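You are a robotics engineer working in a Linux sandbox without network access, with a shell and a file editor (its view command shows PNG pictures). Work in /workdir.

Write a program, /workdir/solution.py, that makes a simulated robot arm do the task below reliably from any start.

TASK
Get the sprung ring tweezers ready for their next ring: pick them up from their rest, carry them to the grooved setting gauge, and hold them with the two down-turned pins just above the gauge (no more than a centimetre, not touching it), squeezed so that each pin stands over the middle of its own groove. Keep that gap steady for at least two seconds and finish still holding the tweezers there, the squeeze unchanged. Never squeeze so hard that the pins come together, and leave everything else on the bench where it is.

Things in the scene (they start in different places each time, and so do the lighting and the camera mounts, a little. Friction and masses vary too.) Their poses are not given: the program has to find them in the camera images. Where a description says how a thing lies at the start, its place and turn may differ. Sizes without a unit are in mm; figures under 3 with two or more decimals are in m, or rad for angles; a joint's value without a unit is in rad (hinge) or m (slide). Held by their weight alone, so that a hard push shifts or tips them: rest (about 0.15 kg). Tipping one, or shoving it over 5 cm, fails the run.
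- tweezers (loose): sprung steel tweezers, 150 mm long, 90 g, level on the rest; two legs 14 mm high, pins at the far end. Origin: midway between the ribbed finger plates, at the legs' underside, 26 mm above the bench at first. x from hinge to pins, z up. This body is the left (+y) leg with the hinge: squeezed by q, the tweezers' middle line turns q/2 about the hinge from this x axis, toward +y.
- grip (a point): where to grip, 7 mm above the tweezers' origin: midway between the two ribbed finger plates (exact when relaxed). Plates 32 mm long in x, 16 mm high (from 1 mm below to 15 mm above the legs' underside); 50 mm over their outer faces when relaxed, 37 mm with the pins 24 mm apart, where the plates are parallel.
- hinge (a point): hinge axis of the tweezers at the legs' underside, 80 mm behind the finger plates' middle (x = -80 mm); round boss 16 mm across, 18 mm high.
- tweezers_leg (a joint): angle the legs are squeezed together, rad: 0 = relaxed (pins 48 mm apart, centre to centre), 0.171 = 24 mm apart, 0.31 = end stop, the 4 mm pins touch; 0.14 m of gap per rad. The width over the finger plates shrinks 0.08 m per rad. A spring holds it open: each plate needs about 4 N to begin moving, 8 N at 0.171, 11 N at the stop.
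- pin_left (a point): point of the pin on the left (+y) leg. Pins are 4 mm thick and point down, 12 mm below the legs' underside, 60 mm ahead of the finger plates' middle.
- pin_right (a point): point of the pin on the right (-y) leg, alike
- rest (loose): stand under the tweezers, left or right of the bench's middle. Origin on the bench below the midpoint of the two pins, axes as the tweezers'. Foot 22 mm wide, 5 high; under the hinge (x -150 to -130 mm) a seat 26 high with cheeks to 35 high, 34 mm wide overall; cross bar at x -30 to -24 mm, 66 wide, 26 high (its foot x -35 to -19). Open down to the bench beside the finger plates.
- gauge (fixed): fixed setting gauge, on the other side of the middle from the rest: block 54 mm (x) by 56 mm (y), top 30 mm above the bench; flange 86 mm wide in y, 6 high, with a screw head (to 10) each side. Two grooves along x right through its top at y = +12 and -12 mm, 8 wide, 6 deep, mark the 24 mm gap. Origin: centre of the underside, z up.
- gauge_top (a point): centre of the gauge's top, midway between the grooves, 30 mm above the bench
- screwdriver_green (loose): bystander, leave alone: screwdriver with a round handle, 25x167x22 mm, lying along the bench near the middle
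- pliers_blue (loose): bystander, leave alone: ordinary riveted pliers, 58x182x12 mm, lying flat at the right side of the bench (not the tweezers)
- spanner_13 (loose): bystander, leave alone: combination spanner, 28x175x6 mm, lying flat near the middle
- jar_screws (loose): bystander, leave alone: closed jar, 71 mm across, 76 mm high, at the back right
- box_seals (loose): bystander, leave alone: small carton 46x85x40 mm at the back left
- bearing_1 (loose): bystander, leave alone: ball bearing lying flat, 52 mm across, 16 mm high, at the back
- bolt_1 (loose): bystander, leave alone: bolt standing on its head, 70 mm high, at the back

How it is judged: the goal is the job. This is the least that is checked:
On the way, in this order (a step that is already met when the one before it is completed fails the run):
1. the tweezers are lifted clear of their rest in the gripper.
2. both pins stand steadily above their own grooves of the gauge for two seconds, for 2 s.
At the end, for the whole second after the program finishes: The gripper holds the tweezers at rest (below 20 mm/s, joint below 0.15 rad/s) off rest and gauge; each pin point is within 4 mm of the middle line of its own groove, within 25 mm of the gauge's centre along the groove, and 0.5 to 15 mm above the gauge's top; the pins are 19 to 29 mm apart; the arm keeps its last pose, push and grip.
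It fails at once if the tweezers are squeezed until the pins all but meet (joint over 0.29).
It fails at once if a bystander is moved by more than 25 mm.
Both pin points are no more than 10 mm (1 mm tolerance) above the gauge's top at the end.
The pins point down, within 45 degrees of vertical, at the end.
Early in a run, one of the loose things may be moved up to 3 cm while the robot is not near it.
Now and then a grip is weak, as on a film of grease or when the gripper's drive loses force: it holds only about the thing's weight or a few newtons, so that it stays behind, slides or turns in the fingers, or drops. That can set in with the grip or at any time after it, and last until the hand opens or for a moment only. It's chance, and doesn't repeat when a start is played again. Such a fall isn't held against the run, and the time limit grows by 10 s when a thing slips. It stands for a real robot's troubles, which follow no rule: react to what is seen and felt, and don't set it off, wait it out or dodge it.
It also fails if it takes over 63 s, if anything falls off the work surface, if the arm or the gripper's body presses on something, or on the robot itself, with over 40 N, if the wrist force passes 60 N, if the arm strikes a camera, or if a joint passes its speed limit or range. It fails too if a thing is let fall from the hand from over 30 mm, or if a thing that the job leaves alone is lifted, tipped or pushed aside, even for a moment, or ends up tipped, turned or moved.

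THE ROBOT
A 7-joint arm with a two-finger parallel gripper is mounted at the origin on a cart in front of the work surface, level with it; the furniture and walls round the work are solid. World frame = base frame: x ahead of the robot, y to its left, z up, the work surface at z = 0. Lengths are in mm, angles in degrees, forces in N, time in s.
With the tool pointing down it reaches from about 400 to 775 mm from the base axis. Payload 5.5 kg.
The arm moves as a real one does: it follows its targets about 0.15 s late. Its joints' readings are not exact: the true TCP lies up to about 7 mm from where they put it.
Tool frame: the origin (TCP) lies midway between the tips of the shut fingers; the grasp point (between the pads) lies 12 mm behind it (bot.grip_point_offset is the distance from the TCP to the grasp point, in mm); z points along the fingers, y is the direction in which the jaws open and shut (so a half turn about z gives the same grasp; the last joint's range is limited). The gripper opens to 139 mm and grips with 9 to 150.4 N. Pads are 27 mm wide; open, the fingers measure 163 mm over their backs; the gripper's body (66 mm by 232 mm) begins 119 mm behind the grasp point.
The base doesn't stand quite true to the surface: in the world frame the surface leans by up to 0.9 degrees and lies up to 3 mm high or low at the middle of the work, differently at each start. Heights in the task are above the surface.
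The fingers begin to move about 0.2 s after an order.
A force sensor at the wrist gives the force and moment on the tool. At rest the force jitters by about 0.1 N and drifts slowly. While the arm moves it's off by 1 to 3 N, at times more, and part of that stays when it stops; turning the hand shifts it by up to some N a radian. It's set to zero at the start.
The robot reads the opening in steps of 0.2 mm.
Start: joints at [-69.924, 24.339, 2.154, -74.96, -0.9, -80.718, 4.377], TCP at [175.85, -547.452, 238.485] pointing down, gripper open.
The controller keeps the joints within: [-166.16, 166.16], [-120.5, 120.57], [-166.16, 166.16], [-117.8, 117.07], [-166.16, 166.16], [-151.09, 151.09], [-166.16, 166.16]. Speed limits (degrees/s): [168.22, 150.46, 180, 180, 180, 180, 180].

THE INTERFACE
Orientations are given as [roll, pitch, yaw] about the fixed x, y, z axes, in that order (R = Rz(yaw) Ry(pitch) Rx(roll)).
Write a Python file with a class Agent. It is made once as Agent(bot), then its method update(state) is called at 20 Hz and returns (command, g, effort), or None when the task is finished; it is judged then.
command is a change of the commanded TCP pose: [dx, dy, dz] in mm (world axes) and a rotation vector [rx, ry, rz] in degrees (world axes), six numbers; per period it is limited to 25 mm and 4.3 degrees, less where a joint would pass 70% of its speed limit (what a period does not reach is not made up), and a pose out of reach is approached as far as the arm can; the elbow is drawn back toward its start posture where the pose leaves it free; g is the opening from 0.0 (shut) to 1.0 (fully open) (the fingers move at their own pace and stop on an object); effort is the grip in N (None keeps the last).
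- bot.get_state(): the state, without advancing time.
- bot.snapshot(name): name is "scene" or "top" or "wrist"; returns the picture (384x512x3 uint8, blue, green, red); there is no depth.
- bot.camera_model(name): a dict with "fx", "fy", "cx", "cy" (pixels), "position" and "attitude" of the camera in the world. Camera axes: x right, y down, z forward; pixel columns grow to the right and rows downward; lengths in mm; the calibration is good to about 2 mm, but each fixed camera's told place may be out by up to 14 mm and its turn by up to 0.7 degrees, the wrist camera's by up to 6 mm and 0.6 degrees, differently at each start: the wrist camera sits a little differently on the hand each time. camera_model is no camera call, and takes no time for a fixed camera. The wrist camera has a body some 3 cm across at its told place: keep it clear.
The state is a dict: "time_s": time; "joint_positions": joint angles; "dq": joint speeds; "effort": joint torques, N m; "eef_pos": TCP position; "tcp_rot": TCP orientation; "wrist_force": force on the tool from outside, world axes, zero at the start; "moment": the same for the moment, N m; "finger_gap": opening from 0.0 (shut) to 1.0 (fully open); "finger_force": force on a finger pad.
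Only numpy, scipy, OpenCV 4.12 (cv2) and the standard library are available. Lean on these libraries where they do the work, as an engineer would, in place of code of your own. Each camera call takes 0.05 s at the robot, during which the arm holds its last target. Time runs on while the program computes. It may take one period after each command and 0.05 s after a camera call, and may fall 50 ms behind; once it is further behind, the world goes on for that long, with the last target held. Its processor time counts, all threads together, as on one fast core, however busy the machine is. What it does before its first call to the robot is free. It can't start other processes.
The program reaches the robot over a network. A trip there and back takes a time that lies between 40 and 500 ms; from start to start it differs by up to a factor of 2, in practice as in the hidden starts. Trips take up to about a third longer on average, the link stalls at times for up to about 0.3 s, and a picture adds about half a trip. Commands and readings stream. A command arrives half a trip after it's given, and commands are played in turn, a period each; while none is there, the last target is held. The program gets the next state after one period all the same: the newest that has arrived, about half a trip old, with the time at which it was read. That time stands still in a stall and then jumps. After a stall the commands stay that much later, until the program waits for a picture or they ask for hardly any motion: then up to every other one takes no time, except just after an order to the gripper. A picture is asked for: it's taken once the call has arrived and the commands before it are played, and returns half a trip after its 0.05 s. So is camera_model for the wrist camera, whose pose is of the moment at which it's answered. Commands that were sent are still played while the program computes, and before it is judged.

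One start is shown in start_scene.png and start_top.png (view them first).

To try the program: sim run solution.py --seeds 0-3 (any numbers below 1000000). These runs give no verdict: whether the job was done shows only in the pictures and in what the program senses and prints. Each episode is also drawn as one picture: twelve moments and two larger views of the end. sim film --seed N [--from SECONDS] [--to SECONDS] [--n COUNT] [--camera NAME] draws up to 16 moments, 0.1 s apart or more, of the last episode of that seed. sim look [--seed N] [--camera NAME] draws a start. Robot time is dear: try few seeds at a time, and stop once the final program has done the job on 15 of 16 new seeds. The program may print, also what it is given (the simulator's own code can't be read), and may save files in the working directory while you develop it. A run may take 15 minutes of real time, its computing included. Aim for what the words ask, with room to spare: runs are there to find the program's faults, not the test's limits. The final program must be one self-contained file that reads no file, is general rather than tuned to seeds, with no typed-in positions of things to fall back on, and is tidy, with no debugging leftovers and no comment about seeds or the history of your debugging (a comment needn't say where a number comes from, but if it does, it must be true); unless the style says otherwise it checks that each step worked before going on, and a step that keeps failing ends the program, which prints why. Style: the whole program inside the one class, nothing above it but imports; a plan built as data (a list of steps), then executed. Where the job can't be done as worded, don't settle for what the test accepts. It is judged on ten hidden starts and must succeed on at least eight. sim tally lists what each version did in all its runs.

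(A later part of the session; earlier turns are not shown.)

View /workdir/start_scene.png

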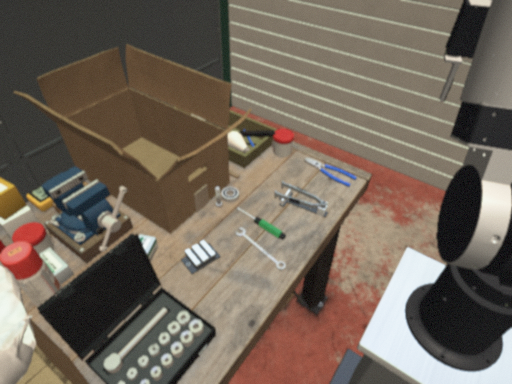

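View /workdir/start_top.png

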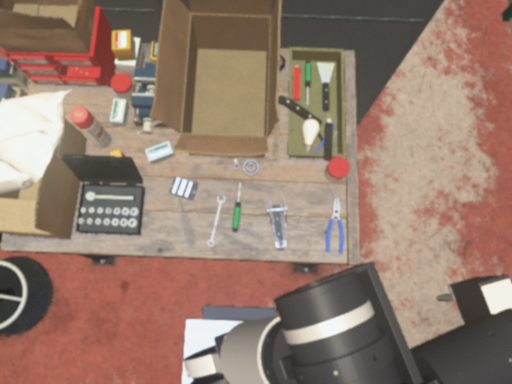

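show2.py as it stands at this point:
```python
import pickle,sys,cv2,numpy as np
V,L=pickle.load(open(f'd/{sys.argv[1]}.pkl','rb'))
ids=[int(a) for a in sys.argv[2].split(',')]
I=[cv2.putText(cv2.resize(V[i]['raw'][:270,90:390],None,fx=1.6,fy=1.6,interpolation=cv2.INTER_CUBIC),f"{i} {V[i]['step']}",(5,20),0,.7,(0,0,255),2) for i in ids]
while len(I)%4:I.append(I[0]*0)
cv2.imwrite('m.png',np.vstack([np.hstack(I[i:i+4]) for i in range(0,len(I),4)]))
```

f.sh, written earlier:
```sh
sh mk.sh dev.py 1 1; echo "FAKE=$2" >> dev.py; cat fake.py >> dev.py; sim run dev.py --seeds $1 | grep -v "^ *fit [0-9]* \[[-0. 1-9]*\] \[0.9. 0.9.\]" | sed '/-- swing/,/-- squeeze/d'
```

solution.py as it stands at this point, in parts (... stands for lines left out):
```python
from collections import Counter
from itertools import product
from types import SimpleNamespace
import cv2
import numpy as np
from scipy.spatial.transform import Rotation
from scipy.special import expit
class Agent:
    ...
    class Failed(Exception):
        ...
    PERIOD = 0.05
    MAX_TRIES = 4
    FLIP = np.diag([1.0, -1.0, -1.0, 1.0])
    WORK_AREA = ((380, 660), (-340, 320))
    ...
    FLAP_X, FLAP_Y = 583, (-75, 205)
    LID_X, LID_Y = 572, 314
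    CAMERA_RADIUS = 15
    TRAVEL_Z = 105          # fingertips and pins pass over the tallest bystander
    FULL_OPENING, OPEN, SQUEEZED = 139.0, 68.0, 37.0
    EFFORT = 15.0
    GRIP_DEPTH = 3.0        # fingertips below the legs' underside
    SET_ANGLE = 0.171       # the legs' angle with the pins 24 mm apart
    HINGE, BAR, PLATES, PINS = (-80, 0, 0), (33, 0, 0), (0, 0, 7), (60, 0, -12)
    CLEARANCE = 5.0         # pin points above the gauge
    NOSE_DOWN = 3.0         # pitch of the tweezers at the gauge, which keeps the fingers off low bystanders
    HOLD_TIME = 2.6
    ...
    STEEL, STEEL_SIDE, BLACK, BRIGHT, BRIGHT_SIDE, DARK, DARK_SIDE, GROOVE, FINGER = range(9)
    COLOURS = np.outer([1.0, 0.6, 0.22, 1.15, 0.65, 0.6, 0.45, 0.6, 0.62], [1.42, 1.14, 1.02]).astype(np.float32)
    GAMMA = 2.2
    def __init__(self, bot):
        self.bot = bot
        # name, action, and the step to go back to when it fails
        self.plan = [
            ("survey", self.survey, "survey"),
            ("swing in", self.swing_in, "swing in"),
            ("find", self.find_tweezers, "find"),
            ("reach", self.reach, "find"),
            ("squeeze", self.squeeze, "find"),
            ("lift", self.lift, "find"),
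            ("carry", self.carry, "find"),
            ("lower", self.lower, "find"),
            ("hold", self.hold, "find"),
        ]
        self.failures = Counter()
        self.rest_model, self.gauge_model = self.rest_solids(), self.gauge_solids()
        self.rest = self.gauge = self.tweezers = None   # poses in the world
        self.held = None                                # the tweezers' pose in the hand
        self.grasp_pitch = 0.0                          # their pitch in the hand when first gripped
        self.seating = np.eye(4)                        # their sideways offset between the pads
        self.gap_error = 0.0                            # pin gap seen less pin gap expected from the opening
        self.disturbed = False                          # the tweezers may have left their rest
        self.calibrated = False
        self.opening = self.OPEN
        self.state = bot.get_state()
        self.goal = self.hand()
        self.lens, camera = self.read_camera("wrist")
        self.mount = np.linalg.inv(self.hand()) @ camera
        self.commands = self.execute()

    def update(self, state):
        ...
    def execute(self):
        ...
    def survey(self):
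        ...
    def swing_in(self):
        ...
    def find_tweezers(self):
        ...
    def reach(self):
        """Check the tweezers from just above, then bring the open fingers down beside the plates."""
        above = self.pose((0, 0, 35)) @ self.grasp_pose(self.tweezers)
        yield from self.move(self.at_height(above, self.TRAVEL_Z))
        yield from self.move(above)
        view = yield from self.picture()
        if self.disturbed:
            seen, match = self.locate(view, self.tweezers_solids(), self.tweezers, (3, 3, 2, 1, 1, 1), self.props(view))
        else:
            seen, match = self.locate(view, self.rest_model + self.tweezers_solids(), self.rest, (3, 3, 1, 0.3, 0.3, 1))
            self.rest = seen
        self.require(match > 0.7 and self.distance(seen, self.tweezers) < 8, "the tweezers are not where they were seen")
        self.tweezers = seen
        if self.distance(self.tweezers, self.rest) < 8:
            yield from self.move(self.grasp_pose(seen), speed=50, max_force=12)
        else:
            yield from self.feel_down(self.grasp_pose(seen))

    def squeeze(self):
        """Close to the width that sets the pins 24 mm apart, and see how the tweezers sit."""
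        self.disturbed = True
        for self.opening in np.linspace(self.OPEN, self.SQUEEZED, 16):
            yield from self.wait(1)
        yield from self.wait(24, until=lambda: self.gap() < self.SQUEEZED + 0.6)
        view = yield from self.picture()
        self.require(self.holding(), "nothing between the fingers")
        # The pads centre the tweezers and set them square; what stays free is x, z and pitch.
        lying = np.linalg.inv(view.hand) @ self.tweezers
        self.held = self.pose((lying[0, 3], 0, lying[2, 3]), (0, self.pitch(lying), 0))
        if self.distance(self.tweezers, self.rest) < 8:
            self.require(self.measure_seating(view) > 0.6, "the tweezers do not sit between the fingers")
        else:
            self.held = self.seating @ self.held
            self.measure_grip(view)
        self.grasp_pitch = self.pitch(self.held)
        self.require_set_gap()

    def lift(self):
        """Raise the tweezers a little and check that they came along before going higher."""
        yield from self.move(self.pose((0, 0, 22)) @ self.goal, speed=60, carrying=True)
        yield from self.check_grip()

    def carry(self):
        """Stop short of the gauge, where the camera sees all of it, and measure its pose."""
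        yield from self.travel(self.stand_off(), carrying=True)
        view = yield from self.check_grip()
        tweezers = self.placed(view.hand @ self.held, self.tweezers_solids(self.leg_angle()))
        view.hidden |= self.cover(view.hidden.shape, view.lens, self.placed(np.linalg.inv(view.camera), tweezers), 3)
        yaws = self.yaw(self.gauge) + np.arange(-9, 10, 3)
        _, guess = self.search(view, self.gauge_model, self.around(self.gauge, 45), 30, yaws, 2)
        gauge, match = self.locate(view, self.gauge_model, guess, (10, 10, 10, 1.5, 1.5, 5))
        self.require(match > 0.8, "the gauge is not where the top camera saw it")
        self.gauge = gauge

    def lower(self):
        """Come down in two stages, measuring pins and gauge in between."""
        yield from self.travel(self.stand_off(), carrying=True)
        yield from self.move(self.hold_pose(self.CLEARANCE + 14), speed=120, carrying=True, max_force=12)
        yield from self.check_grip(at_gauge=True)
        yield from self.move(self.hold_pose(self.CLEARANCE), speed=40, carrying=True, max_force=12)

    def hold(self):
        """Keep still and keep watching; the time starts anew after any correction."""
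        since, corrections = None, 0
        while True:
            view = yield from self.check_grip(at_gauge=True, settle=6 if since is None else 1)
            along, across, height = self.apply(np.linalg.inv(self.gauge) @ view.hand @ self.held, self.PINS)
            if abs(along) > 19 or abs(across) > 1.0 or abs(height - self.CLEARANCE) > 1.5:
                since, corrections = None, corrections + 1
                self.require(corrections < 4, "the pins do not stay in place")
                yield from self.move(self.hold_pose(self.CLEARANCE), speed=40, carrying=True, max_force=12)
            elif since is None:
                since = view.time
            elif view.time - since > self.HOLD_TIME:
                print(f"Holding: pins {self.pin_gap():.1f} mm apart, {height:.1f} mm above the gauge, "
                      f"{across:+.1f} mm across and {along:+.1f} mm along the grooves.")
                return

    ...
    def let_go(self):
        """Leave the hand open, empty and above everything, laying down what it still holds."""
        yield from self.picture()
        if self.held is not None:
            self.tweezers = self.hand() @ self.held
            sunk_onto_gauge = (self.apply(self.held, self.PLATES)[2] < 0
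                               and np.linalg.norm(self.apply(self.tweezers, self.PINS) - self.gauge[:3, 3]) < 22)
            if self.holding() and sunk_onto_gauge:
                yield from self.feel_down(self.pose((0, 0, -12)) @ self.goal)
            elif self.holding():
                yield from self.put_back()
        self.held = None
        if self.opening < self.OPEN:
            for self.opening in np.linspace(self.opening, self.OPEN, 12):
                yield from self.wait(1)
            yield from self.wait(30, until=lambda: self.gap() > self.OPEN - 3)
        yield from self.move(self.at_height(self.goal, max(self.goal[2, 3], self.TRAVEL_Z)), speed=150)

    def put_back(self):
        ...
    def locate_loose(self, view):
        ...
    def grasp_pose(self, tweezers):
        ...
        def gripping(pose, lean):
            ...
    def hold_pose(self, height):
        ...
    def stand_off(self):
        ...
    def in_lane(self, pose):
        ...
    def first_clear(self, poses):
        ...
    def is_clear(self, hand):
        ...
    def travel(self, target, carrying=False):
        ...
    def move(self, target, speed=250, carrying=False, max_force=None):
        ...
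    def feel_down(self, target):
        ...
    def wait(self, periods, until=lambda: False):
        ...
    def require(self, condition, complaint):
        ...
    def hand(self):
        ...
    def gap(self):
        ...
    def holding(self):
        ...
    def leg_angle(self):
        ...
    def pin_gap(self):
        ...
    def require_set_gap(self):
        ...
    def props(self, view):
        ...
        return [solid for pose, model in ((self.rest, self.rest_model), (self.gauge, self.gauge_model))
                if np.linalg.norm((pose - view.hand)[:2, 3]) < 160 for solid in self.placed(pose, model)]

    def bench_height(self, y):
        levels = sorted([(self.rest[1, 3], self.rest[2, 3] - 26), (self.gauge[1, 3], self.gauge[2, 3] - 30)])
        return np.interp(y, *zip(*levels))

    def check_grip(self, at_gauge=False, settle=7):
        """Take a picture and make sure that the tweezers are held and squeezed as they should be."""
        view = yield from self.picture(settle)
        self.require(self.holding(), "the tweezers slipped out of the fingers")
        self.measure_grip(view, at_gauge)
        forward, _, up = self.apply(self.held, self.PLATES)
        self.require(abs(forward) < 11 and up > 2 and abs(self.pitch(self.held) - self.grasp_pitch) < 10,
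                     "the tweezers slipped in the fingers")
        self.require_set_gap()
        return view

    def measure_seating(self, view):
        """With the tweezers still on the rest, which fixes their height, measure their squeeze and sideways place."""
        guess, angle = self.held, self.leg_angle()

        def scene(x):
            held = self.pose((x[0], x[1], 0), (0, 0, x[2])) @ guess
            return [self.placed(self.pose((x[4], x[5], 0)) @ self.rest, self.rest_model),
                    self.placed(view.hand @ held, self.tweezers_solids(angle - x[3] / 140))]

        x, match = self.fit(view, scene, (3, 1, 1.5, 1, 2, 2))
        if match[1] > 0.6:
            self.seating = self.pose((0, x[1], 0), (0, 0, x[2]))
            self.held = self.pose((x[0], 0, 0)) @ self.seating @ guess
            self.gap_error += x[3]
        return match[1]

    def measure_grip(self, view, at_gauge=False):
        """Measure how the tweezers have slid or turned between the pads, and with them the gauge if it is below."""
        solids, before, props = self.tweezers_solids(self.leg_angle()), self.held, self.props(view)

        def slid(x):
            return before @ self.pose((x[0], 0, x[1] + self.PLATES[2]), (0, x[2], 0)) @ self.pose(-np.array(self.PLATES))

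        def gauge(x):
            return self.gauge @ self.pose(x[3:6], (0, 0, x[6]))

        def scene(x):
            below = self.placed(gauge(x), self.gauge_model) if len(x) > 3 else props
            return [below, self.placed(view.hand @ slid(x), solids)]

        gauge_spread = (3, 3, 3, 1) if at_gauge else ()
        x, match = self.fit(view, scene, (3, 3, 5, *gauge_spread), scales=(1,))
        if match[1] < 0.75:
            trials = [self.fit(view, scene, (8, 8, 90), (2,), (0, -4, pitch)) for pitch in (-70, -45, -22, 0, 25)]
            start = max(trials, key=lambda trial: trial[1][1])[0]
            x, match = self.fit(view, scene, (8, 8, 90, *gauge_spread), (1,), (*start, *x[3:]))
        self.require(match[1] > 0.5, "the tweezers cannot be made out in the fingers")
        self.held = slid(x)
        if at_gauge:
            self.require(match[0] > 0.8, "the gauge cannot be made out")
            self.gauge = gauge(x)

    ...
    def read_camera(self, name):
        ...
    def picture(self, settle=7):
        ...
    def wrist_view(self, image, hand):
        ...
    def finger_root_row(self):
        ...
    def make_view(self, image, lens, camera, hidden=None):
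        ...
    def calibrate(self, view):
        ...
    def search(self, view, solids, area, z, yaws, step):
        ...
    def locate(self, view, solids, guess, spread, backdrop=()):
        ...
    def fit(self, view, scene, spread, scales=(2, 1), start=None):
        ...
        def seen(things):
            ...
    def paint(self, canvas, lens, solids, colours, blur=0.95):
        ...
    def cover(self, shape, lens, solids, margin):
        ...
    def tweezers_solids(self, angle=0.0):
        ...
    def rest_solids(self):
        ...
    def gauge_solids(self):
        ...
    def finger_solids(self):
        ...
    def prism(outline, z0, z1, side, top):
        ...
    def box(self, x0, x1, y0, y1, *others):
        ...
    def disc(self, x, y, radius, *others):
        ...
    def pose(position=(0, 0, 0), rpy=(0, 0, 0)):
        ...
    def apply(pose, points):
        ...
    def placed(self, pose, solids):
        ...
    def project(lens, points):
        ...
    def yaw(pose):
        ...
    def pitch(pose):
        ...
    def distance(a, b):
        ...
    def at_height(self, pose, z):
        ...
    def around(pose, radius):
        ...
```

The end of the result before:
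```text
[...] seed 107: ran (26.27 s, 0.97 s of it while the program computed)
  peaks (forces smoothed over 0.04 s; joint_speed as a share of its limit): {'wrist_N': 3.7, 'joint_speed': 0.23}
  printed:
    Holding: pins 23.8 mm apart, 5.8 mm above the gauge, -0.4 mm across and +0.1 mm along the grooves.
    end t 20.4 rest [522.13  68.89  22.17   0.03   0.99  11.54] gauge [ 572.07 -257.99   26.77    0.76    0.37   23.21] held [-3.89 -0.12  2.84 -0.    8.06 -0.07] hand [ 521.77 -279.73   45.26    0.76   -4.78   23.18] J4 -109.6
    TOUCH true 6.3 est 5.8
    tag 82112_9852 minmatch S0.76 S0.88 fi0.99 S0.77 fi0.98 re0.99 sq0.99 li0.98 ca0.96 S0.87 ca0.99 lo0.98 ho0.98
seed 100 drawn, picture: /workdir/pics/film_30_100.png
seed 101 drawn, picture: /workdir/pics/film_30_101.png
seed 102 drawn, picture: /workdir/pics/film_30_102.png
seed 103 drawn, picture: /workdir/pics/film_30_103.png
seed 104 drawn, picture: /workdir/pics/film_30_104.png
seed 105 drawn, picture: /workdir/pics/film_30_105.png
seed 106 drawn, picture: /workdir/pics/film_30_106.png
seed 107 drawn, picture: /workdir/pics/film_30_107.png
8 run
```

```bash
cd /workdir; cat > t12.py <<'E'
import pickle,numpy as np
from solution import Agent
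np.set_printoptions(precision=1,suppress=True)
a=Agent.__new__(Agent)
D={'82097_8044':2.0,'82200_8044':-.8,'82130_8394':.4,'82497_8394':.5,'82266_8528':-.2,'82320_8540':-.8,'82243_8629':.8,'82214_9016':.5,'82276_9016':-1.3,'82497_9016':1.0,
'82235_9724':1.6,'82211_9723':1.1,'82137_9723':.3,'82223_9722':2.8,'82085_9837':.6,'82077_9838':1.3,'82293_9842':1.4,'82112_9852':.5}
O=[]
for t,e in D.items():
    V,L=pickle.load(open(f'd/{t}.pkl','rb'));z=[a.apply(v['held'],a.PINS)[2] for v in V if v['held'] is not None]
    O.append([e+z[-1]-z[k] for k in (0,1,2,3,-1)]);print(t,np.array(O[-1]),round(V[-1]['gap_error'],2),round(V[-1]['state']['finger_gap']*139,1))
print(np.mean(O,0),np.std(O,0))
E
python3 t12.py
```

```text
82097_8044 [0.5 0.6 1.3 2.  2. ] -0.49 37.2
82200_8044 [-0.9 -0.7 -0.9 -0.6 -0.8] -0.45 37.2
82130_8394 [0.2 0.3 0.4 0.4 0.4] -0.48 37.2
82497_8394 [ 0.1 -0.1  0.1  0.9  0.5] -0.57 37.2
82266_8528 [-0.1 -0.  -0.4 -0.2 -0.2] -0.37 37.2
82320_8540 [-0.3 -0.1 -0.6 -0.5 -0.8] -0.44 37.2
82243_8629 [-0.6 -0.1  0.5  0.7  0.8] -0.26 37.2
82214_9016 [-0.3 -0.4  0.2  0.4  0.5] -0.4 37.2
82276_9016 [-0.6 -0.9 -0.9 -1.2 -1.3] -0.66 37.2
82497_9016 [0.7 0.5 0.7 0.8 1. ] -0.45 37.2
82235_9724 [1.1 1.2 1.1 1.8 1.6] -0.29 37.2
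82211_9723 [0.2 0.3 0.7 1.1 1.1] -0.48 37.2
82137_9723 [-0.   0.2  0.3  0.6  0.3] -0.39 37.2
82223_9722 [0.6 0.7 1.4 2.4 2.8] -0.31 37.2
82085_9837 [-0.1  0.1  0.8  0.6  0.6] -0.33 37.2
82077_9838 [0.9 0.8 0.6 1.3 1.3] -0.52 37.2
82293_9842 [-0.3  0.   1.1  1.6  1.4] -0.31 37.2
82112_9852 [0.5 0.6 0.5 0.7 0.5] -0.49 37.2
[0.1 0.2 0.4 0.7 0.7] [0.5 0.5 0.7 0.9 1. ]
```

```bash
cd /workdir; python3 - <<'E'
s=open('solution.py').read()
s=s.replace('''        self.held = slid(x)
''','''        # Small changes are the noise of this fit; the pose measured on the rest is the better one.
        if np.linalg.norm(self.apply(slid(x) - before, [self.PINS, self.PLATES]), axis=1).max() > 2.7:
            self.held = slid(x)
''')
open('solution.py','w').write(s)
E
cat >> fake.py <<'E'
    def fake(s,n):
        if FAKE[0]=='poke' and n=='hold' and not s.faked:
            s.faked=True;g=s.goal.copy();side=s.pose(s.gauge[:3,1]*8)
            yield from s.move(side@g,speed=40);yield from s.move(s.pose((0,0,-FAKE[1]))@side@g,speed=30);yield from s.wait(6);yield from s.move(g,speed=60)
E
(sh f.sh 40 "('carry',32,66,12)"; sh f.sh 41 "('lower',22,66,12)"; sh f.sh 43 "('lift',0,66,14)"; sh f.sh 44 "('hold',3,66,30)"; sh f.sh 45 "('poke',24,0,0)") 2>&1 | grep -v "^    --"
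```

```text
seed 40: ran (53.85 s, 2.47 s of it while the program computed)
  peaks (forces smoothed over 0.04 s; joint_speed as a share of its limit): {'wrist_N': 7.67, 'joint_speed': 0.3}
  printed:
       search 0.82 [ 500. -112.   26.    0.    0.  -20.] 0.32
       search 0.9 [560. 155.  30.   0.   0.  -5.] 0.28
    12.3 s: step 'carry' failed: the tweezers slipped out of the fingers
       search 0.64 [486.01 101.73   7.     0.     0.   -33.01] 0.24
       search 0.62 [490.01  99.73  23.     0.     0.   -33.01] 0.25
       search 0.36 [494.01 109.73  22.     0.     0.   -29.01] 0.25
       search 0.38 [486.01  97.73  22.     0.     0.   -29.01] 0.25
       search 0.55 [488.01 101.73  28.     0.     0.   -33.01] 0.25
       fit 6 [-0.84 -0.38 -4.22 -0.48  1.6   0.98] [0.02 0.93] 0.48
       fit 7 [ 1.8  -0.57  2.18 -1.19 -0.57 -0.03] [0.16 0.93] 0.45
       fit 8 [-1.57 -0.42  1.83] [0.15 0.91] 0.5
       fit 9 [-0.02  0.02  0.03] [0.16 0.91] 0.14
    26.3 s: step 'lift' failed: the tweezers slipped in the fingers
       fit 11 [ 0.84  1.19 -1.15  0.08  0.08 -0.07] [0.76 0.93] 0.6
       fit 15 [-0.1  -0.04  0.88] [0.1  0.97] 0.16
       search 0.88 [575. 172.  30.   0.   0.  -8.] 0.06
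       fit 15 [ 0.38  1.47 -6.06 -0.35  1.41  1.14] [0.   0.99] 0.21
    Holding: pins 23.9 mm apart, 5.6 mm above the gauge, +0.3 mm across and -9.9 mm along the grooves.
    end t 48.6 rest [518.9  -96.87  24.13  -0.48   1.39 -19.59] gauge [576.23 172.39  24.53  -0.35   1.41  -6.89] held [-3.36  0.01  2.35  0.    4.09  0.19] hand [510.49 181.08  40.94  -0.34  -2.68  -7.06] J4 -109.7
    TOUCH true 4.6 est 5.6
    tag 82247_129 minmatch 
seed 40 drawn, picture: /workdir/pics/film_31_40.png
1 run
seed 41: ran (42.7 s, 2.56 s of it while the program computed)
  peaks (forces smoothed over 0.04 s; joint_speed as a share of its limit): {'wrist_N': 3.88, 'joint_speed': 0.27}
  printed:
       search 0.79 [518. 158.  26.   0.   0.  15.] 0.31
       search 0.9 [ 569. -169.   30.    0.    0.    5.] 0.3
       fit 4 [ 0.11 -0.49 -0.81] [0.69 0.92] 0.18
       search 0.91 [ 578. -170.   30.    0.    0.    5.] 0.05
       fit 4 [ 0.74  0.5  -0.3  -0.69  0.75 -0.1 ] [0. 1.] 0.18
       fit 5 [ 1.69 -0.87 -5.01  0.42 -0.14  2.1   0.01] [0.99 0.87] 0.46
    16.8 s: step 'lower' failed: the pins are 47.9 mm apart
    Laying the tweezers down was cut short: the tweezers slipped out of the fingers
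       search 0.41 [ 520.27 -175.88    8.79    0.      0.      4.91] 0.31
       search 0.42 [ 524.27 -175.88   24.79    0.      0.      4.91] 0.32
       search 0.36 [ 526.27 -163.88   23.79    0.      0.      4.91] 0.36
       search 0.35 [ 532.27 -179.88   23.79    0.      0.      0.91] 0.35
       search 0.44 [ 520.27 -175.88   29.79    0.      0.      4.91] 0.39
       search 0.91 [ 578.15 -170.51   30.      0.      0.      4.92] 0.06
       fit 11 [ 0.45  0.73  1.1  -0.7   0.54  0.  ] [0. 1.] 0.22
       fit 16 [-0.31 -0.17 -0.1   0.02  0.01 -0.07  0.01] [1.   0.98] 0.28
       fit 17 [-0.31 -0.2  -0.1   0.03 -0.02 -0.01  0.04] [1.   0.98] 0.29
       fit 18 [-0.32 -0.19 -0.11 -0.02  0.01 -0.04 -0.01] [1.   0.98] 0.33
       fit 19 [-0.32 -0.2  -0.12 -0.02  0.01  0.    0.  ] [1.   0.98] 0.31
       fit 21 [-0.31 -0.19 -0.1   0.08  0.   -0.02 -0.03] [1.   0.98] 0.3
       fit 22 [-0.32 -0.18 -0.09 -0.04 -0.    0.01  0.01] [1.   0.98] 0.3
       fit 23 [-0.3  -0.21 -0.13  0.07  0.    0.04 -0.02] [1.   0.98] 0.32
    Holding: pins 24.0 mm apart, 5.5 mm above the gauge, -0.1 mm across and +0.1 mm along the grooves.
    end t 36.1 rest [526.47 155.4   23.22  -1.03   1.09  15.18] gauge [ 578.82 -169.54   30.65   -0.7     0.54    4.9 ] held [-1.39 -0.09  2.99  0.    2.22 -0.18] hand [ 521.42 -174.23   48.81   -0.7     1.32    5.11] J4 -111.7
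    TOUCH true 7.7 est 5.5
    tag 82330_321 minmatch 
seed 41 drawn, picture: /workdir/pics/film_32_41.png
1 run
seed 43: ran (34.77 s, 2.36 s of it while the program computed)
  peaks (forces smoothed over 0.04 s; joint_speed as a share of its limit): {'wrist_N': 7.27, 'joint_speed': 0.17}
  printed:
       search 0.77 [476. 233.  26.   0.   0.   0.] 0.29
       search 0.9 [521. -55.  30.   0.   0. -20.] 0.28
       fit 3 [ 0.34 -7.36 -2.17] [0.91 0.6 ] 0.32
       fit 3 [ -7.14  -5.82 -65.55] [ 0.86 -0.62] 0.23
       fit 3 [  0.71 -20.43 -47.64] [ 0.8  -0.03] 0.24
       fit 3 [ -5.37 -18.56  -3.86] [0.94 0.69] 0.22
       fit 3 [  0.3  -16.92   1.93] [0.95 0.86] 0.24
       fit 3 [  0.27 -18.08   0.69] [0.95 0.86] 0.23
    12.1 s: step 'lift' failed: the tweezers slipped in the fingers
       fit 9 [ 0.04 -0.28 -0.09] [0.48 0.98] 0.14
       search 0.91 [518. -58.  30.   0.   0. -20.] 0.08
       fit 9 [ 0.21 -0.08 -1.01 -0.45  0.2   1.45] [0. 1.] 0.22
       fit 10 [-0.21  0.03  0.6   0.77  0.5   1.04 -0.02] [1.   0.98] 0.5
       fit 11 [-0.23  0.19  0.76 -0.45 -0.09 -0.55 -0.04] [1.   0.98] 0.44
       fit 12 [-0.22  0.14  0.68  0.05  0.03  0.19 -0.  ] [1.   0.98] 0.46
       fit 13 [-0.22  0.11  0.66 -0.07 -0.02 -0.19  0.04] [1.   0.98] 0.37
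       fit 14 [-0.23  0.14  0.69 -0.   -0.03 -0.05 -0.  ] [1.   0.98] 0.34
       fit 15 [-0.22  0.12  0.65 -0.03  0.   -0.01 -0.  ] [1.   0.98] 0.34
       fit 16 [-0.23  0.14  0.7   0.04  0.01  0.01 -0.01] [1.   0.98] 0.34
       fit 17 [-0.22  0.11  0.66 -0.03 -0.    0.    0.01] [1.   0.98] 0.35
       fit 18 [-0.23  0.13  0.68  0.02  0.02  0.01 -0.  ] [1.   0.98] 0.36
       fit 19 [-0.22  0.11  0.66  0.02 -0.03  0.   -0.  ] [1.   0.98] 0.35
       fit 20 [-0.23  0.13  0.66  0.01  0.02 -0.    0.  ] [1.   0.98] 0.39
       fit 21 [-0.22  0.1   0.64 -0.03  0.03 -0.    0.01] [1.   0.98] 0.35
       fit 22 [-0.23  0.13  0.66 -0.03 -0.05 -0.04 -0.  ] [1.   0.98] 0.34
    Holding: pins 24.0 mm apart, 6.0 mm above the gauge, -0.1 mm across and +0.4 mm along the grooves.
    end t 29.1 rest [475.29 226.15  24.24  -0.61   0.14   0.27] gauge [518.55 -57.86  29.4   -0.45   0.2  -18.57] held [-1.73 -0.12  2.6   0.    0.05 -0.25] hand [464.51 -39.3   47.66  -0.44   3.16 -18.35] J4 -108.6
    TOUCH true 6.1 est 6.0
    tag 82288_476 minmatch 
seed 43 drawn, picture: /workdir/pics/film_33_43.png
1 run
seed 44: ran (56.1 s, 7.84 s of it while the program computed)
  peaks (forces smoothed over 0.04 s; joint_speed as a share of its limit): {'wrist_N': 9.18, 'joint_speed': 0.17}
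  printed:
       search 0.76 [476. 170.  26.   0.   0.  20.] 0.32
       search 0.89 [536. -67.  30.   0.   0.  -5.] 0.3
       fit 4 [0.05 0.25 0.09] [0.34 0.96] 0.11
       search 0.87 [523. -68.  30.   0.   0.  -8.] 0.06
       fit 4 [ 0.7  -0.34 -4.18 -0.59  0.98  0.91] [0.   0.99] 0.25
       fit 6 [-1.05  2.9   6.2  -0.4  -0.03 -0.84 -0.03] [0.93 0.39] 0.59
       fit 6 [-11.57 -15.39 -63.16] [ 0.93 -0.63] 0.26
       fit 6 [ -0.73 -11.18 -48.71] [ 0.91 -0.11] 0.21
       fit 6 [ -3.5  -11.89 -12.87] [0.92 0.16] 0.3
       fit 6 [-2.21 -9.79 13.03] [0.93 0.34] 0.28
       fit 6 [-2.16 -9.97 12.96] [0.93 0.34] 0.25
       fit 6 [ -2.09 -10.    11.47  -0.42  -0.04  -0.74  -0.04] [0.93 0.37] 0.61
    17.7 s: step 'hold' failed: the tweezers cannot be made out in the fingers
    Laying the tweezers down was cut short: the tweezers slipped out of the fingers
       search 0.39 [474.83  50.36   1.29   0.     0.     7.37] 0.37
       search 0.37 [462.83  54.36  17.29   0.     0.    19.37] 0.33
       search 0.35 [490.83  54.36  16.29   0.     0.    19.37] 0.29
       search 0.32 [426.83 168.36  16.29   0.     0.    79.37] 0.29
       search 0.4 [466.83  56.36  22.29   0.     0.     7.37] 0.29
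       fit 8 [ -5.84  -5.6  -10.41 -13.85  10.69  -3.28] [0.8  0.25] 1.07
       fit 8 [ -4.21  -7.46 -16.11 -15.13   2.13   0.66] [0.81 0.21] 0.9
       fit 8 [ -1.58  -1.84  -0.28 -11.19  -5.3    0.62] [0.8 0.2] 0.99
       fit 8 [-0.42  5.04  6.16 -1.68  1.79  2.13] [0.81 0.16] 1.09
       fit 8 [-12.38  44.45 -42.68  24.79   7.73   5.81] [ 0.75 -1.66] 1.05
    23.1 s: step 'find' failed: the tweezers cannot be made out on the bench
       search 0.52 [468.83  -1.64   1.29   0.     0.    11.37] 0.66
       search 0.49 [472.83   4.36  17.29   0.     0.    11.37] 0.75
       search 0.51 [466.83   8.36  16.29   0.     0.    11.37] 0.79
       search 0.38 [478.83 334.36  16.29   0.     0.   107.37] 0.8
       search 0.49 [470.83   6.36  22.29   0.     0.    11.37] 0.78
       fit 10 [-0.16  1.11 -2.97  3.37  6.74 -2.48] [0.71 0.8 ] 1.08
       fit 10 [ -0.14   1.1    1.99 -13.49   2.66   0.86] [0.71 0.5 ] 0.95
       fit 10 [ -0.72  -2.66 -15.25   5.53   2.56  -2.73] [0.71 0.76] 1.05
       fit 10 [ -7.55  -1.27 -11.06   5.74  12.54  -0.46] [0.71 0.75] 1.14
       fit 10 [ 15.9   34.81 -67.42  17.42  -3.92   0.15] [ 0.7  -0.52] 1.14
       fit 11 [ 2.36  3.11  3.02 -0.25 -1.02  0.6 ] [0.99 0.85] 1.02
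       fit 12 [-1.04 -0.   -1.31] [0.99 0.82] 0.44
       fit 13 [-1.24  0.31 -0.84] [0.99 0.83] 0.76
       fit 14 [-1.2   0.02 -0.55] [0.96 0.83] 0.4
       search 0.86 [521.6  -67.56  30.     0.     0.    -6.96] 0.05
       fit 14 [ 1.78 -0.52 -4.24 -0.4   0.46 -0.12] [0.   0.99] 0.24
       fit 15 [-1.26  0.15 -0.43  1.26 -0.19  0.84  0.05] [0.97 0.88] 0.65
       fit 16 [-1.17  0.04 -0.93 -0.48  0.02 -0.62 -0.14] [0.98 0.87] 0.74
       fit 17 [-1.17  0.02 -0.89  0.08  0.03  0.08  0.04] [0.98 0.87] 0.78
       fit 18 [-1.23  0.11 -0.7  -0.07 -0.06 -0.05 -0.02] [0.98 0.87] 0.69
       fit 19 [-1.21  0.08 -0.76 -0.01  0.01 -0.01  0.01] [0.98 0.87] 0.9
       fit 20 [-1.19  0.04 -0.84  0.06 -0.   -0.04  0.  ] [0.98 0.87] 0.69
       fit 21 [-1.19  0.06 -0.78 -0.04 -0.01  0.09 -0.02] [0.98 0.87] 0.82
       fit 22 [-1.22  0.08 -0.81 -0.03  0.03 -0.02  0.03] [0.98 0.87] 0.58
       fit 23 [-1.19  0.03 -0.84  0.   -0.04 -0.1  -0.03] [0.98 0.87] 0.65
       fit 24 [-1.2   0.05 -0.79  0.17  0.02  0.24  0.02] [0.98 0.87] 0.69
    Holding: pins 23.8 mm apart, 5.5 mm above the gauge, -0.1 mm across and +0.3 mm along the grooves.
    end t 47.1 rest [464.63 169.71  20.11  -0.58   1.01  21.79] gauge [524.22 -68.61  26.17  -0.4    0.45  -7.14] held [ 0.05 -0.25 -3.99  0.   -0.01  0.07] hand [466.1  -61.    51.18  -0.41   3.47  -7.13] J4 -109.6
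    TOUCH true 12.5 est 5.5
    tag 82247_621 minmatch 
seed 44 drawn, picture: /workdir/pics/film_34_44.png
1 run
seed 45: ran (34.88 s, 2.37 s of it while the program computed)
  peaks (forces smoothed over 0.04 s; joint_speed as a share of its limit): {'wrist_N': 3.74, 'joint_speed': 0.17}
  printed:
       search 0.8 [518. 173.  26.   0.   0.  15.] 0.33
       search 0.9 [ 572. -103.   30.    0.    0.    5.] 0.28
       fit 4 [-0.2   1.31  0.27] [0.19 0.88] 0.29
       search 0.9 [559. -88.  30.   0.   0.   5.] 0.06
       fit 4 [-1.06  0.24 -1.64 -0.16  0.91 -0.45] [0. 1.] 0.19
       fit 6 [-1.23  5.64  0.08 -0.12 -0.01 -0.25  0.02] [0.98 0.83] 0.6
       fit 7 [ 0.11  1.34 -2.87  0.03  0.16 -0.03 -0.  ] [0.99 0.87] 0.54
       fit 8 [ 0.17  0.12 -2.19  0.21 -0.15  0.78  0.01] [0.99 0.86] 0.66
       fit 9 [ 0.18  0.26 -2.05 -0.13  0.08 -0.52  0.01] [0.99 0.86] 0.7
       fit 10 [ 0.14  0.46 -1.73 -0.08 -0.09 -0.01 -0.03] [0.99 0.86] 0.65
       fit 11 [ 0.17  0.41 -1.79  0.07  0.05  0.1  -0.03] [0.99 0.86] 0.67
       fit 12 [ 0.07  0.52 -1.47 -0.   -0.07  0.02 -0.02] [0.99 0.86] 0.76
       fit 13 [ 0.09  0.68 -1.32 -0.02  0.05 -0.05  0.  ] [0.99 0.86] 0.56
       fit 14 [ 0.17  0.16 -2.11 -0.03 -0.05 -0.   -0.05] [0.99 0.87] 0.56
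       fit 15 [ 0.11  0.34 -1.9  -0.05  0.1  -0.12  0.09] [0.99 0.87] 0.72
    Holding: pins 23.8 mm apart, 5.1 mm above the gauge, -0.3 mm across and +0.0 mm along the grooves.
    end t 25.9 rest [503.15 184.85  25.9   -0.52   1.34  14.64] gauge [557.76 -87.8   28.43  -0.16   0.91   4.59] held [-3.22  0.02  9.75  0.    1.25 -0.35] hand [501.77 -92.2   39.42  -0.14   2.66   4.95] J4 -105.2
    TOUCH true 12.4 est 5.1
    tag 82326_872 minmatch 
seed 45 drawn, picture: /workdir/pics/film_35_45.png
1 run
```

```bash
cd /workdir; python3 show2.py 82247_621 6,7,8,10,11,12,14,24; cp m.png m2.png; python3 show2.py 82326_872 4,5,6,15; python3 -c "
import cv2,numpy as np
cv2.imwrite('m.png',np.vstack([cv2.imread('m2.png'),cv2.imread('m.png')]))"; python3 - <<'E'
import pickle,numpy as np
V,L=pickle.load(open('/workdir/d/82326_872.pkl','rb'))
for n,s in L[::2]:
    if n=='hold' and s['time_s']<20.5: print(round(s['time_s'],2),s['eef_pos'].round(1),s['wrist_force'].round(1),round(s['finger_gap']*139,1),round(s['finger_force'],1))
E
```

View /workdir/m.png

```text
18.23 [502.2 -92.8  51.1] [-2.   1.4 -0.3] 37.2 7.5
18.32 [501.8 -92.8  48.2] [-3.   1.8 -0.9] 37.2 7.5
18.43 [501.7 -92.5  47. ] [-2.7  2.  -0.8] 37.2 7.5
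18.53 [501.3 -91.3  46.4] [-3.4  1.4 -0.9] 37.2 7.5
18.58 [501.1 -89.9  46.2] [-2.4  1.3 -0.8] 37.2 7.5
18.73 [501.2 -85.6  46.6] [-2.7  2.2 -1.2] 37.2 7.5
18.83 [501.6 -84.6  46.9] [-3.2  2.4 -0.8] 37.2 7.5
18.93 [501.8 -84.5  46.5] [-3.1  1.8 -1.1] 37.2 7.5
19.02 [502.2 -84.3  45.6] [-2.8  1.7 -0.7] 37.2 7.5
19.12 [502.2 -84.2  43.3] [-2.9  2.4 -0.5] 37.2 7.5
19.23 [501.8 -84.4  40.2] [-3.   2.2  0.8] 37.2 7.4
19.33 [501.5 -84.8  36.7] [-2.7  2.5  0.7] 37.2 7.2
19.43 [501.4 -85.   33.9] [-3.3  2.3  0.1] 37.2 7.2
19.52 [501.5 -85.   31. ] [-2.8  2.4  0.3] 37.2 7.2
19.62 [501.4 -84.8  28.4] [-3.1  1.8  0.6] 37.2 7.2
19.73 [501.4 -84.8  26.1] [-3.2  1.6  1. ] 37.2 7.2
19.82 [501.4 -84.8  24.5] [-3.   2.3  0.5] 37.2 7.1
19.93 [501.4 -84.8  23.4] [-3.1  2.   0.3] 37.2 7.2
20.03 [501.4 -84.7  23.2] [-3.1  2.   0.6] 37.2 7.2
20.12 [501.5 -84.6  23.1] [-3.   1.8  0.5] 37.2 7.1
20.23 [501.5 -84.6  23.1] [-3.1  1.9  0.7] 37.2 7.1
20.31 [501.5 -84.7  23.1] [-3.2  2.5  0.6] 37.2 7.3
20.42 [500.3 -85.1  24.3] [-2.6  2.7 -1.8] 37.2 7.2
```

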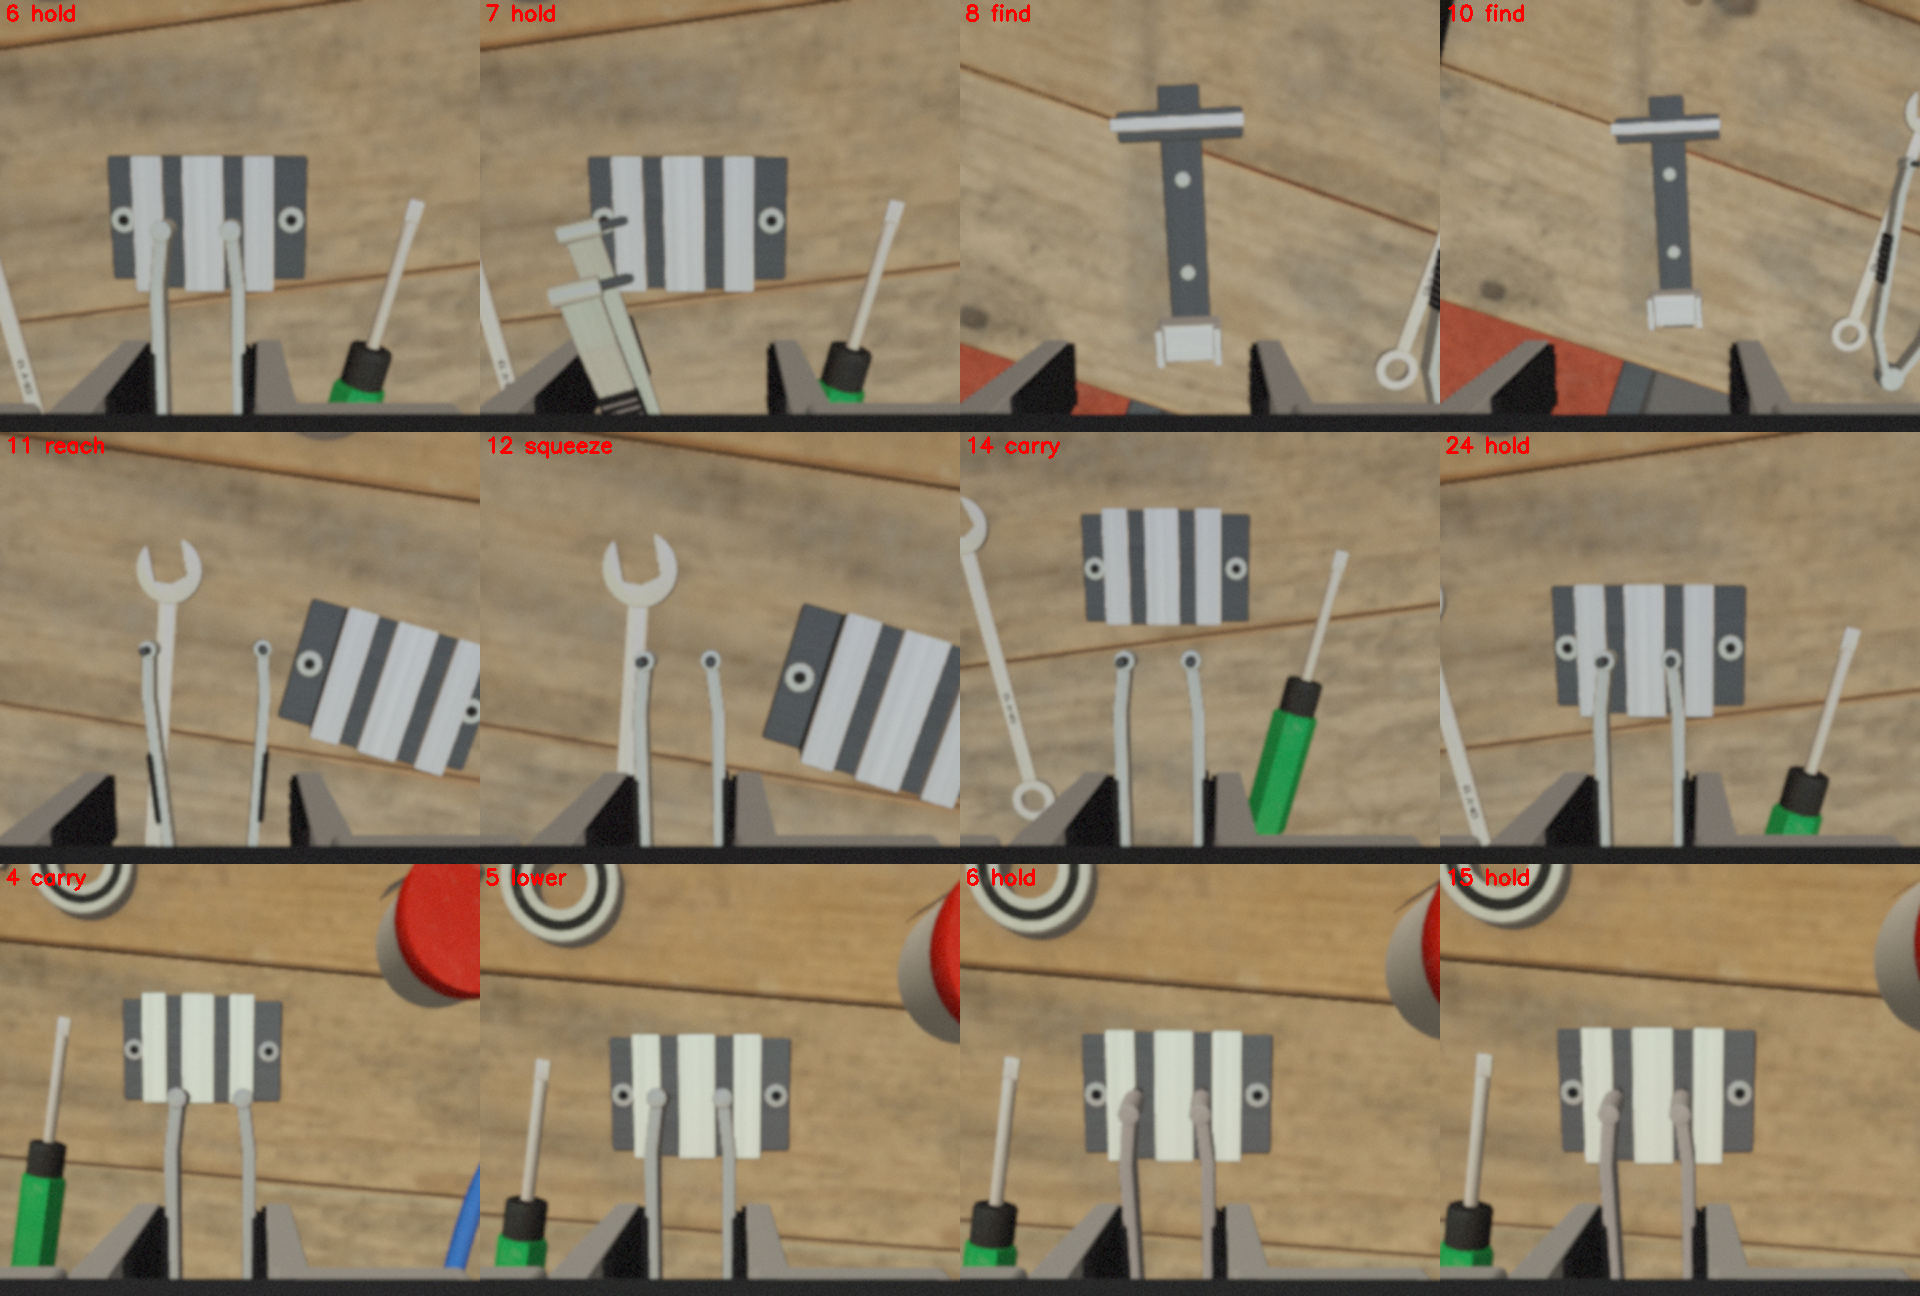

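```bash
cd /workdir; python3 - <<'E'
s=open('solution.py').read()
def rep(a,b,n=1):
    global s
    assert s.count(a)>=1,a
    s=s.replace(a,b)
def block(a,b,new):
    global s
    i=s.index(a);j=s.index(b,i);s=s[:i]+new+s[j:]
block("    def carry(self)","    def lower(self)",'''    def carry(self):
        """Stop short of the gauge, where the camera sees all of it, and measure its pose."""
        yield from self.travel(self.stand_off(), carrying=True)
        view = yield from self.picture()
        self.require(self.holding(), "the tweezers slipped out of the fingers")
        tweezers = self.placed(np.linalg.inv(self.mount) @ self.held, self.tweezers_solids(self.leg_angle()))
        beside = self.wrist_view(view.raw, view.hand)
        beside.hidden |= self.cover(beside.hidden.shape, self.lens, tweezers, 3)
        yaws = self.yaw(self.gauge) + np.arange(-9, 10, 3)
        _, guess = self.search(beside, self.gauge_model, self.around(self.gauge, 45), 30, yaws, 2)
        gauge, match = self.locate(beside, self.gauge_model, guess, (10, 10, 10, 1.5, 1.5, 5))
        self.require(match > 0.8, "the gauge is not where the top camera saw it")
        self.gauge = gauge
        self.check_grip(view)

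''')
rep("        yield from self.check_grip()\n","        self.check_grip((yield from self.picture()))\n")
rep("        yield from self.check_grip(at_gauge=True)\n","        self.check_grip((yield from self.picture()), at_gauge=True)\n")
rep("            view = yield from self.check_grip(at_gauge=True, settle=6 if since is None else 1)\n","            view = yield from self.picture(7 if since is None else 1)\n            self.check_grip(view, at_gauge=True)\n")
block("    def check_grip","    def measure_seating",'''    def check_grip(self, view, at_gauge=False):
        """Make sure that the tweezers are still held and squeezed as they should be."""
        self.require(self.holding(), "the tweezers slipped out of the fingers")
        self.measure_grip(view, at_gauge)
        slide = np.linalg.norm(self.apply(self.held - self.gripped, self.PLATES))
        self.require(slide < 6 and abs(self.pitch(self.held) - self.pitch(self.gripped)) < 8,
                     "the tweezers slipped in the fingers")
        self.require_set_gap()

''')
rep("        self.grasp_pitch = self.pitch(self.held)\n","        self.gripped = self.held\n")
rep("        self.grasp_pitch = 0.0                          # their pitch in the hand when first gripped\n","        self.gripped = None                             # the same, as it was when the fingers closed\n        self.grip_match = 1.0                           # how well they were last made out in the hand\n")
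block("        if match[1] < 0.75:","        if at_gauge:\n",'''        for good_enough, scale, pitches in ((0.7, 2, (-70, -45, -22, 0, 25)), (0.94, 1, (-24, -12, 12))):
            if match[1] < good_enough:
                trials = [self.fit(view, lambda y: scene((*y, *x[3:])), (8, 8, 90), (scale,), (0, 0, pitch))
                          for pitch in pitches]
                start = max(trials, key=lambda trial: trial[1][1])[0]
                again = self.fit(view, scene, (8, 8, 90, *gauge_spread), (1,), (*start, *x[3:]))
                x, match = max((x, match), again, key=lambda trial: trial[1][1])
        self.grip_match = match[1]
        # Small changes are the noise of this fit; the pose measured on the rest is the better one.
        if match[1] > 0.5 and np.linalg.norm(self.apply(slid(x) - before, [self.PINS, self.PLATES]), axis=1).max() > 2.7:
            self.held = slid(x)
        self.require(match[1] > (0.91 if at_gauge else 0.6), "the tweezers do not look right in the fingers")
''')
block("            sunk_onto_gauge = (","                yield from self.feel_down",'''            barely_held = self.apply(self.held, self.PLATES)[2] < 0 or self.grip_match < 0.5
            on_gauge = np.linalg.norm(self.apply(self.tweezers, self.PINS) - self.gauge[:3, 3]) < 25
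            if self.holding() and barely_held and on_gauge:
''')
open('solution.py','w').write(s)
E
cat > t13.py <<'E'
import pickle,numpy as np,time,sys
from solution import Agent
from scipy.spatial.transform import Rotation
np.set_printoptions(precision=2,suppress=True)
class A(Agent):
    def __init__(s): s.rest_model,s.gauge_model=s.rest_solids(),s.gauge_solids()
    def fit(s,*a,**k):
        x,m=super().fit(*a,**k);print('   ',x,np.array(m));return x,m
for t,i in (('82326_872',6),('82326_872',4),('82247_621',15),('82242_9375',12),('82247_129',9),('82288_476',3)):
    V,L=pickle.load(open(f'd/{t}.pkl','rb'));a=A();a.__dict__.update(V[i]);
    if i==4:a.gauge=V[5]['gauge']
    v=a.wrist_view(a.raw,a.hand());t0=time.process_time();print(t,i,a.step)
    try:a.measure_grip(v,a.step in('hold','lower'))
    except a.Failed as e:print(e)
    print(a.held[:3,3],a.pitch(a.held),time.process_time()-t0)
E
OMP_NUM_THREADS=1 python3 t13.py
```

```text
82326_872 6 hold
    [-1.23  5.64  0.08 -0.12 -0.01 -0.25  0.02] [0.98 0.83]
    [ -0.67   2.36 -18.39] [0.99 0.86]
    [ -0.88   4.4  -10.14] [0.99 0.89]
    [-1.15  9.28 13.55] [0.97 0.73]
    [ -0.96   4.79 -11.07  -0.13   0.    -0.33   0.03] [0.99 0.9 ]
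the tweezers do not look right in the fingers
[-2.2   0.02  7.6 ] -7.020290322020083 2.378779431
82326_872 4 carry
    [-0.23  1.1   0.2 ] [0.99 0.96]
[-2.93  0.02  2.72] 4.046443816807368 0.23211985999999962
82247_621 15 lower
    [-1.26  0.15 -0.43  1.26 -0.19  0.84  0.05] [0.97 0.88]
    [ -1.85  -3.94 -16.67] [0.97 0.79]
    [-1.74 -1.12 -4.22] [0.97 0.85]
    [-1.18  0.37  0.28] [0.97 0.87]
    [-1.35  0.23 -0.24  1.27 -0.19  0.88  0.05] [0.97 0.88]
the tweezers do not look right in the fingers
[ 0.05 -0.25 -3.99] -0.01225140258506118 2.4113483309999997
82242_9375 12 hold
    [ 0.66 -8.77  1.55  0.09 -0.02  0.46  0.03] [0.97 0.71]
    [ -0.79  -2.37 -19.46] [0.89 0.1 ]
    [-0.01  0.11 -8.35] [0.9  0.18]
    [ 0.48 -7.84  4.78] [0.97 0.7 ]
    [ 0.81 -8.09  4.51  0.09 -0.02  0.4   0.03] [0.97 0.71]
the tweezers do not look right in the fingers
[-3.7  -0.13 -4.22] 9.36480912197135 2.2791731219999996
82247_129 9 lift
    [-0.02  0.02  0.03] [0.16 0.91]
    [ -2.34  -3.7  -10.55] [0.16 0.73]
    [-0.29  0.01 -0.11] [0.16 0.91]
    [-0.09  0.06  0.17] [0.16 0.91]
    [-0.07  0.05  0.13] [0.16 0.91]
[-3.8   0.11 -5.76] 5.905835580021295 1.9832700499999998
82288_476 3 lift
    [ 0.34 -7.36 -2.17] [0.91 0.6 ]
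    [ -6.46  -0.25 -65.52] [ 0.86 -0.72]
    [  2.08 -17.27 -49.68] [ 0.79 -0.1 ]
    [ -5.34 -13.44  -4.03] [0.92 0.54]
    [ -0.1  -12.88   6.3 ] [0.95 0.81]
    [  0.12 -16.71   2.21] [0.95 0.85]
    [  1.03 -21.51  -2.45] [0.97 0.92]
    [ -0.33 -10.82 -22.71] [0.86 0.4 ]
    [-0.14 -8.83 -8.83] [0.9  0.59]
    [ -0.15 -12.95   6.17] [0.96 0.74]
    [  1.02 -21.51  -2.46] [0.97 0.92]
[ -0.78  -0.24 -18.86] -2.4141921957440737 2.800729413999999
```

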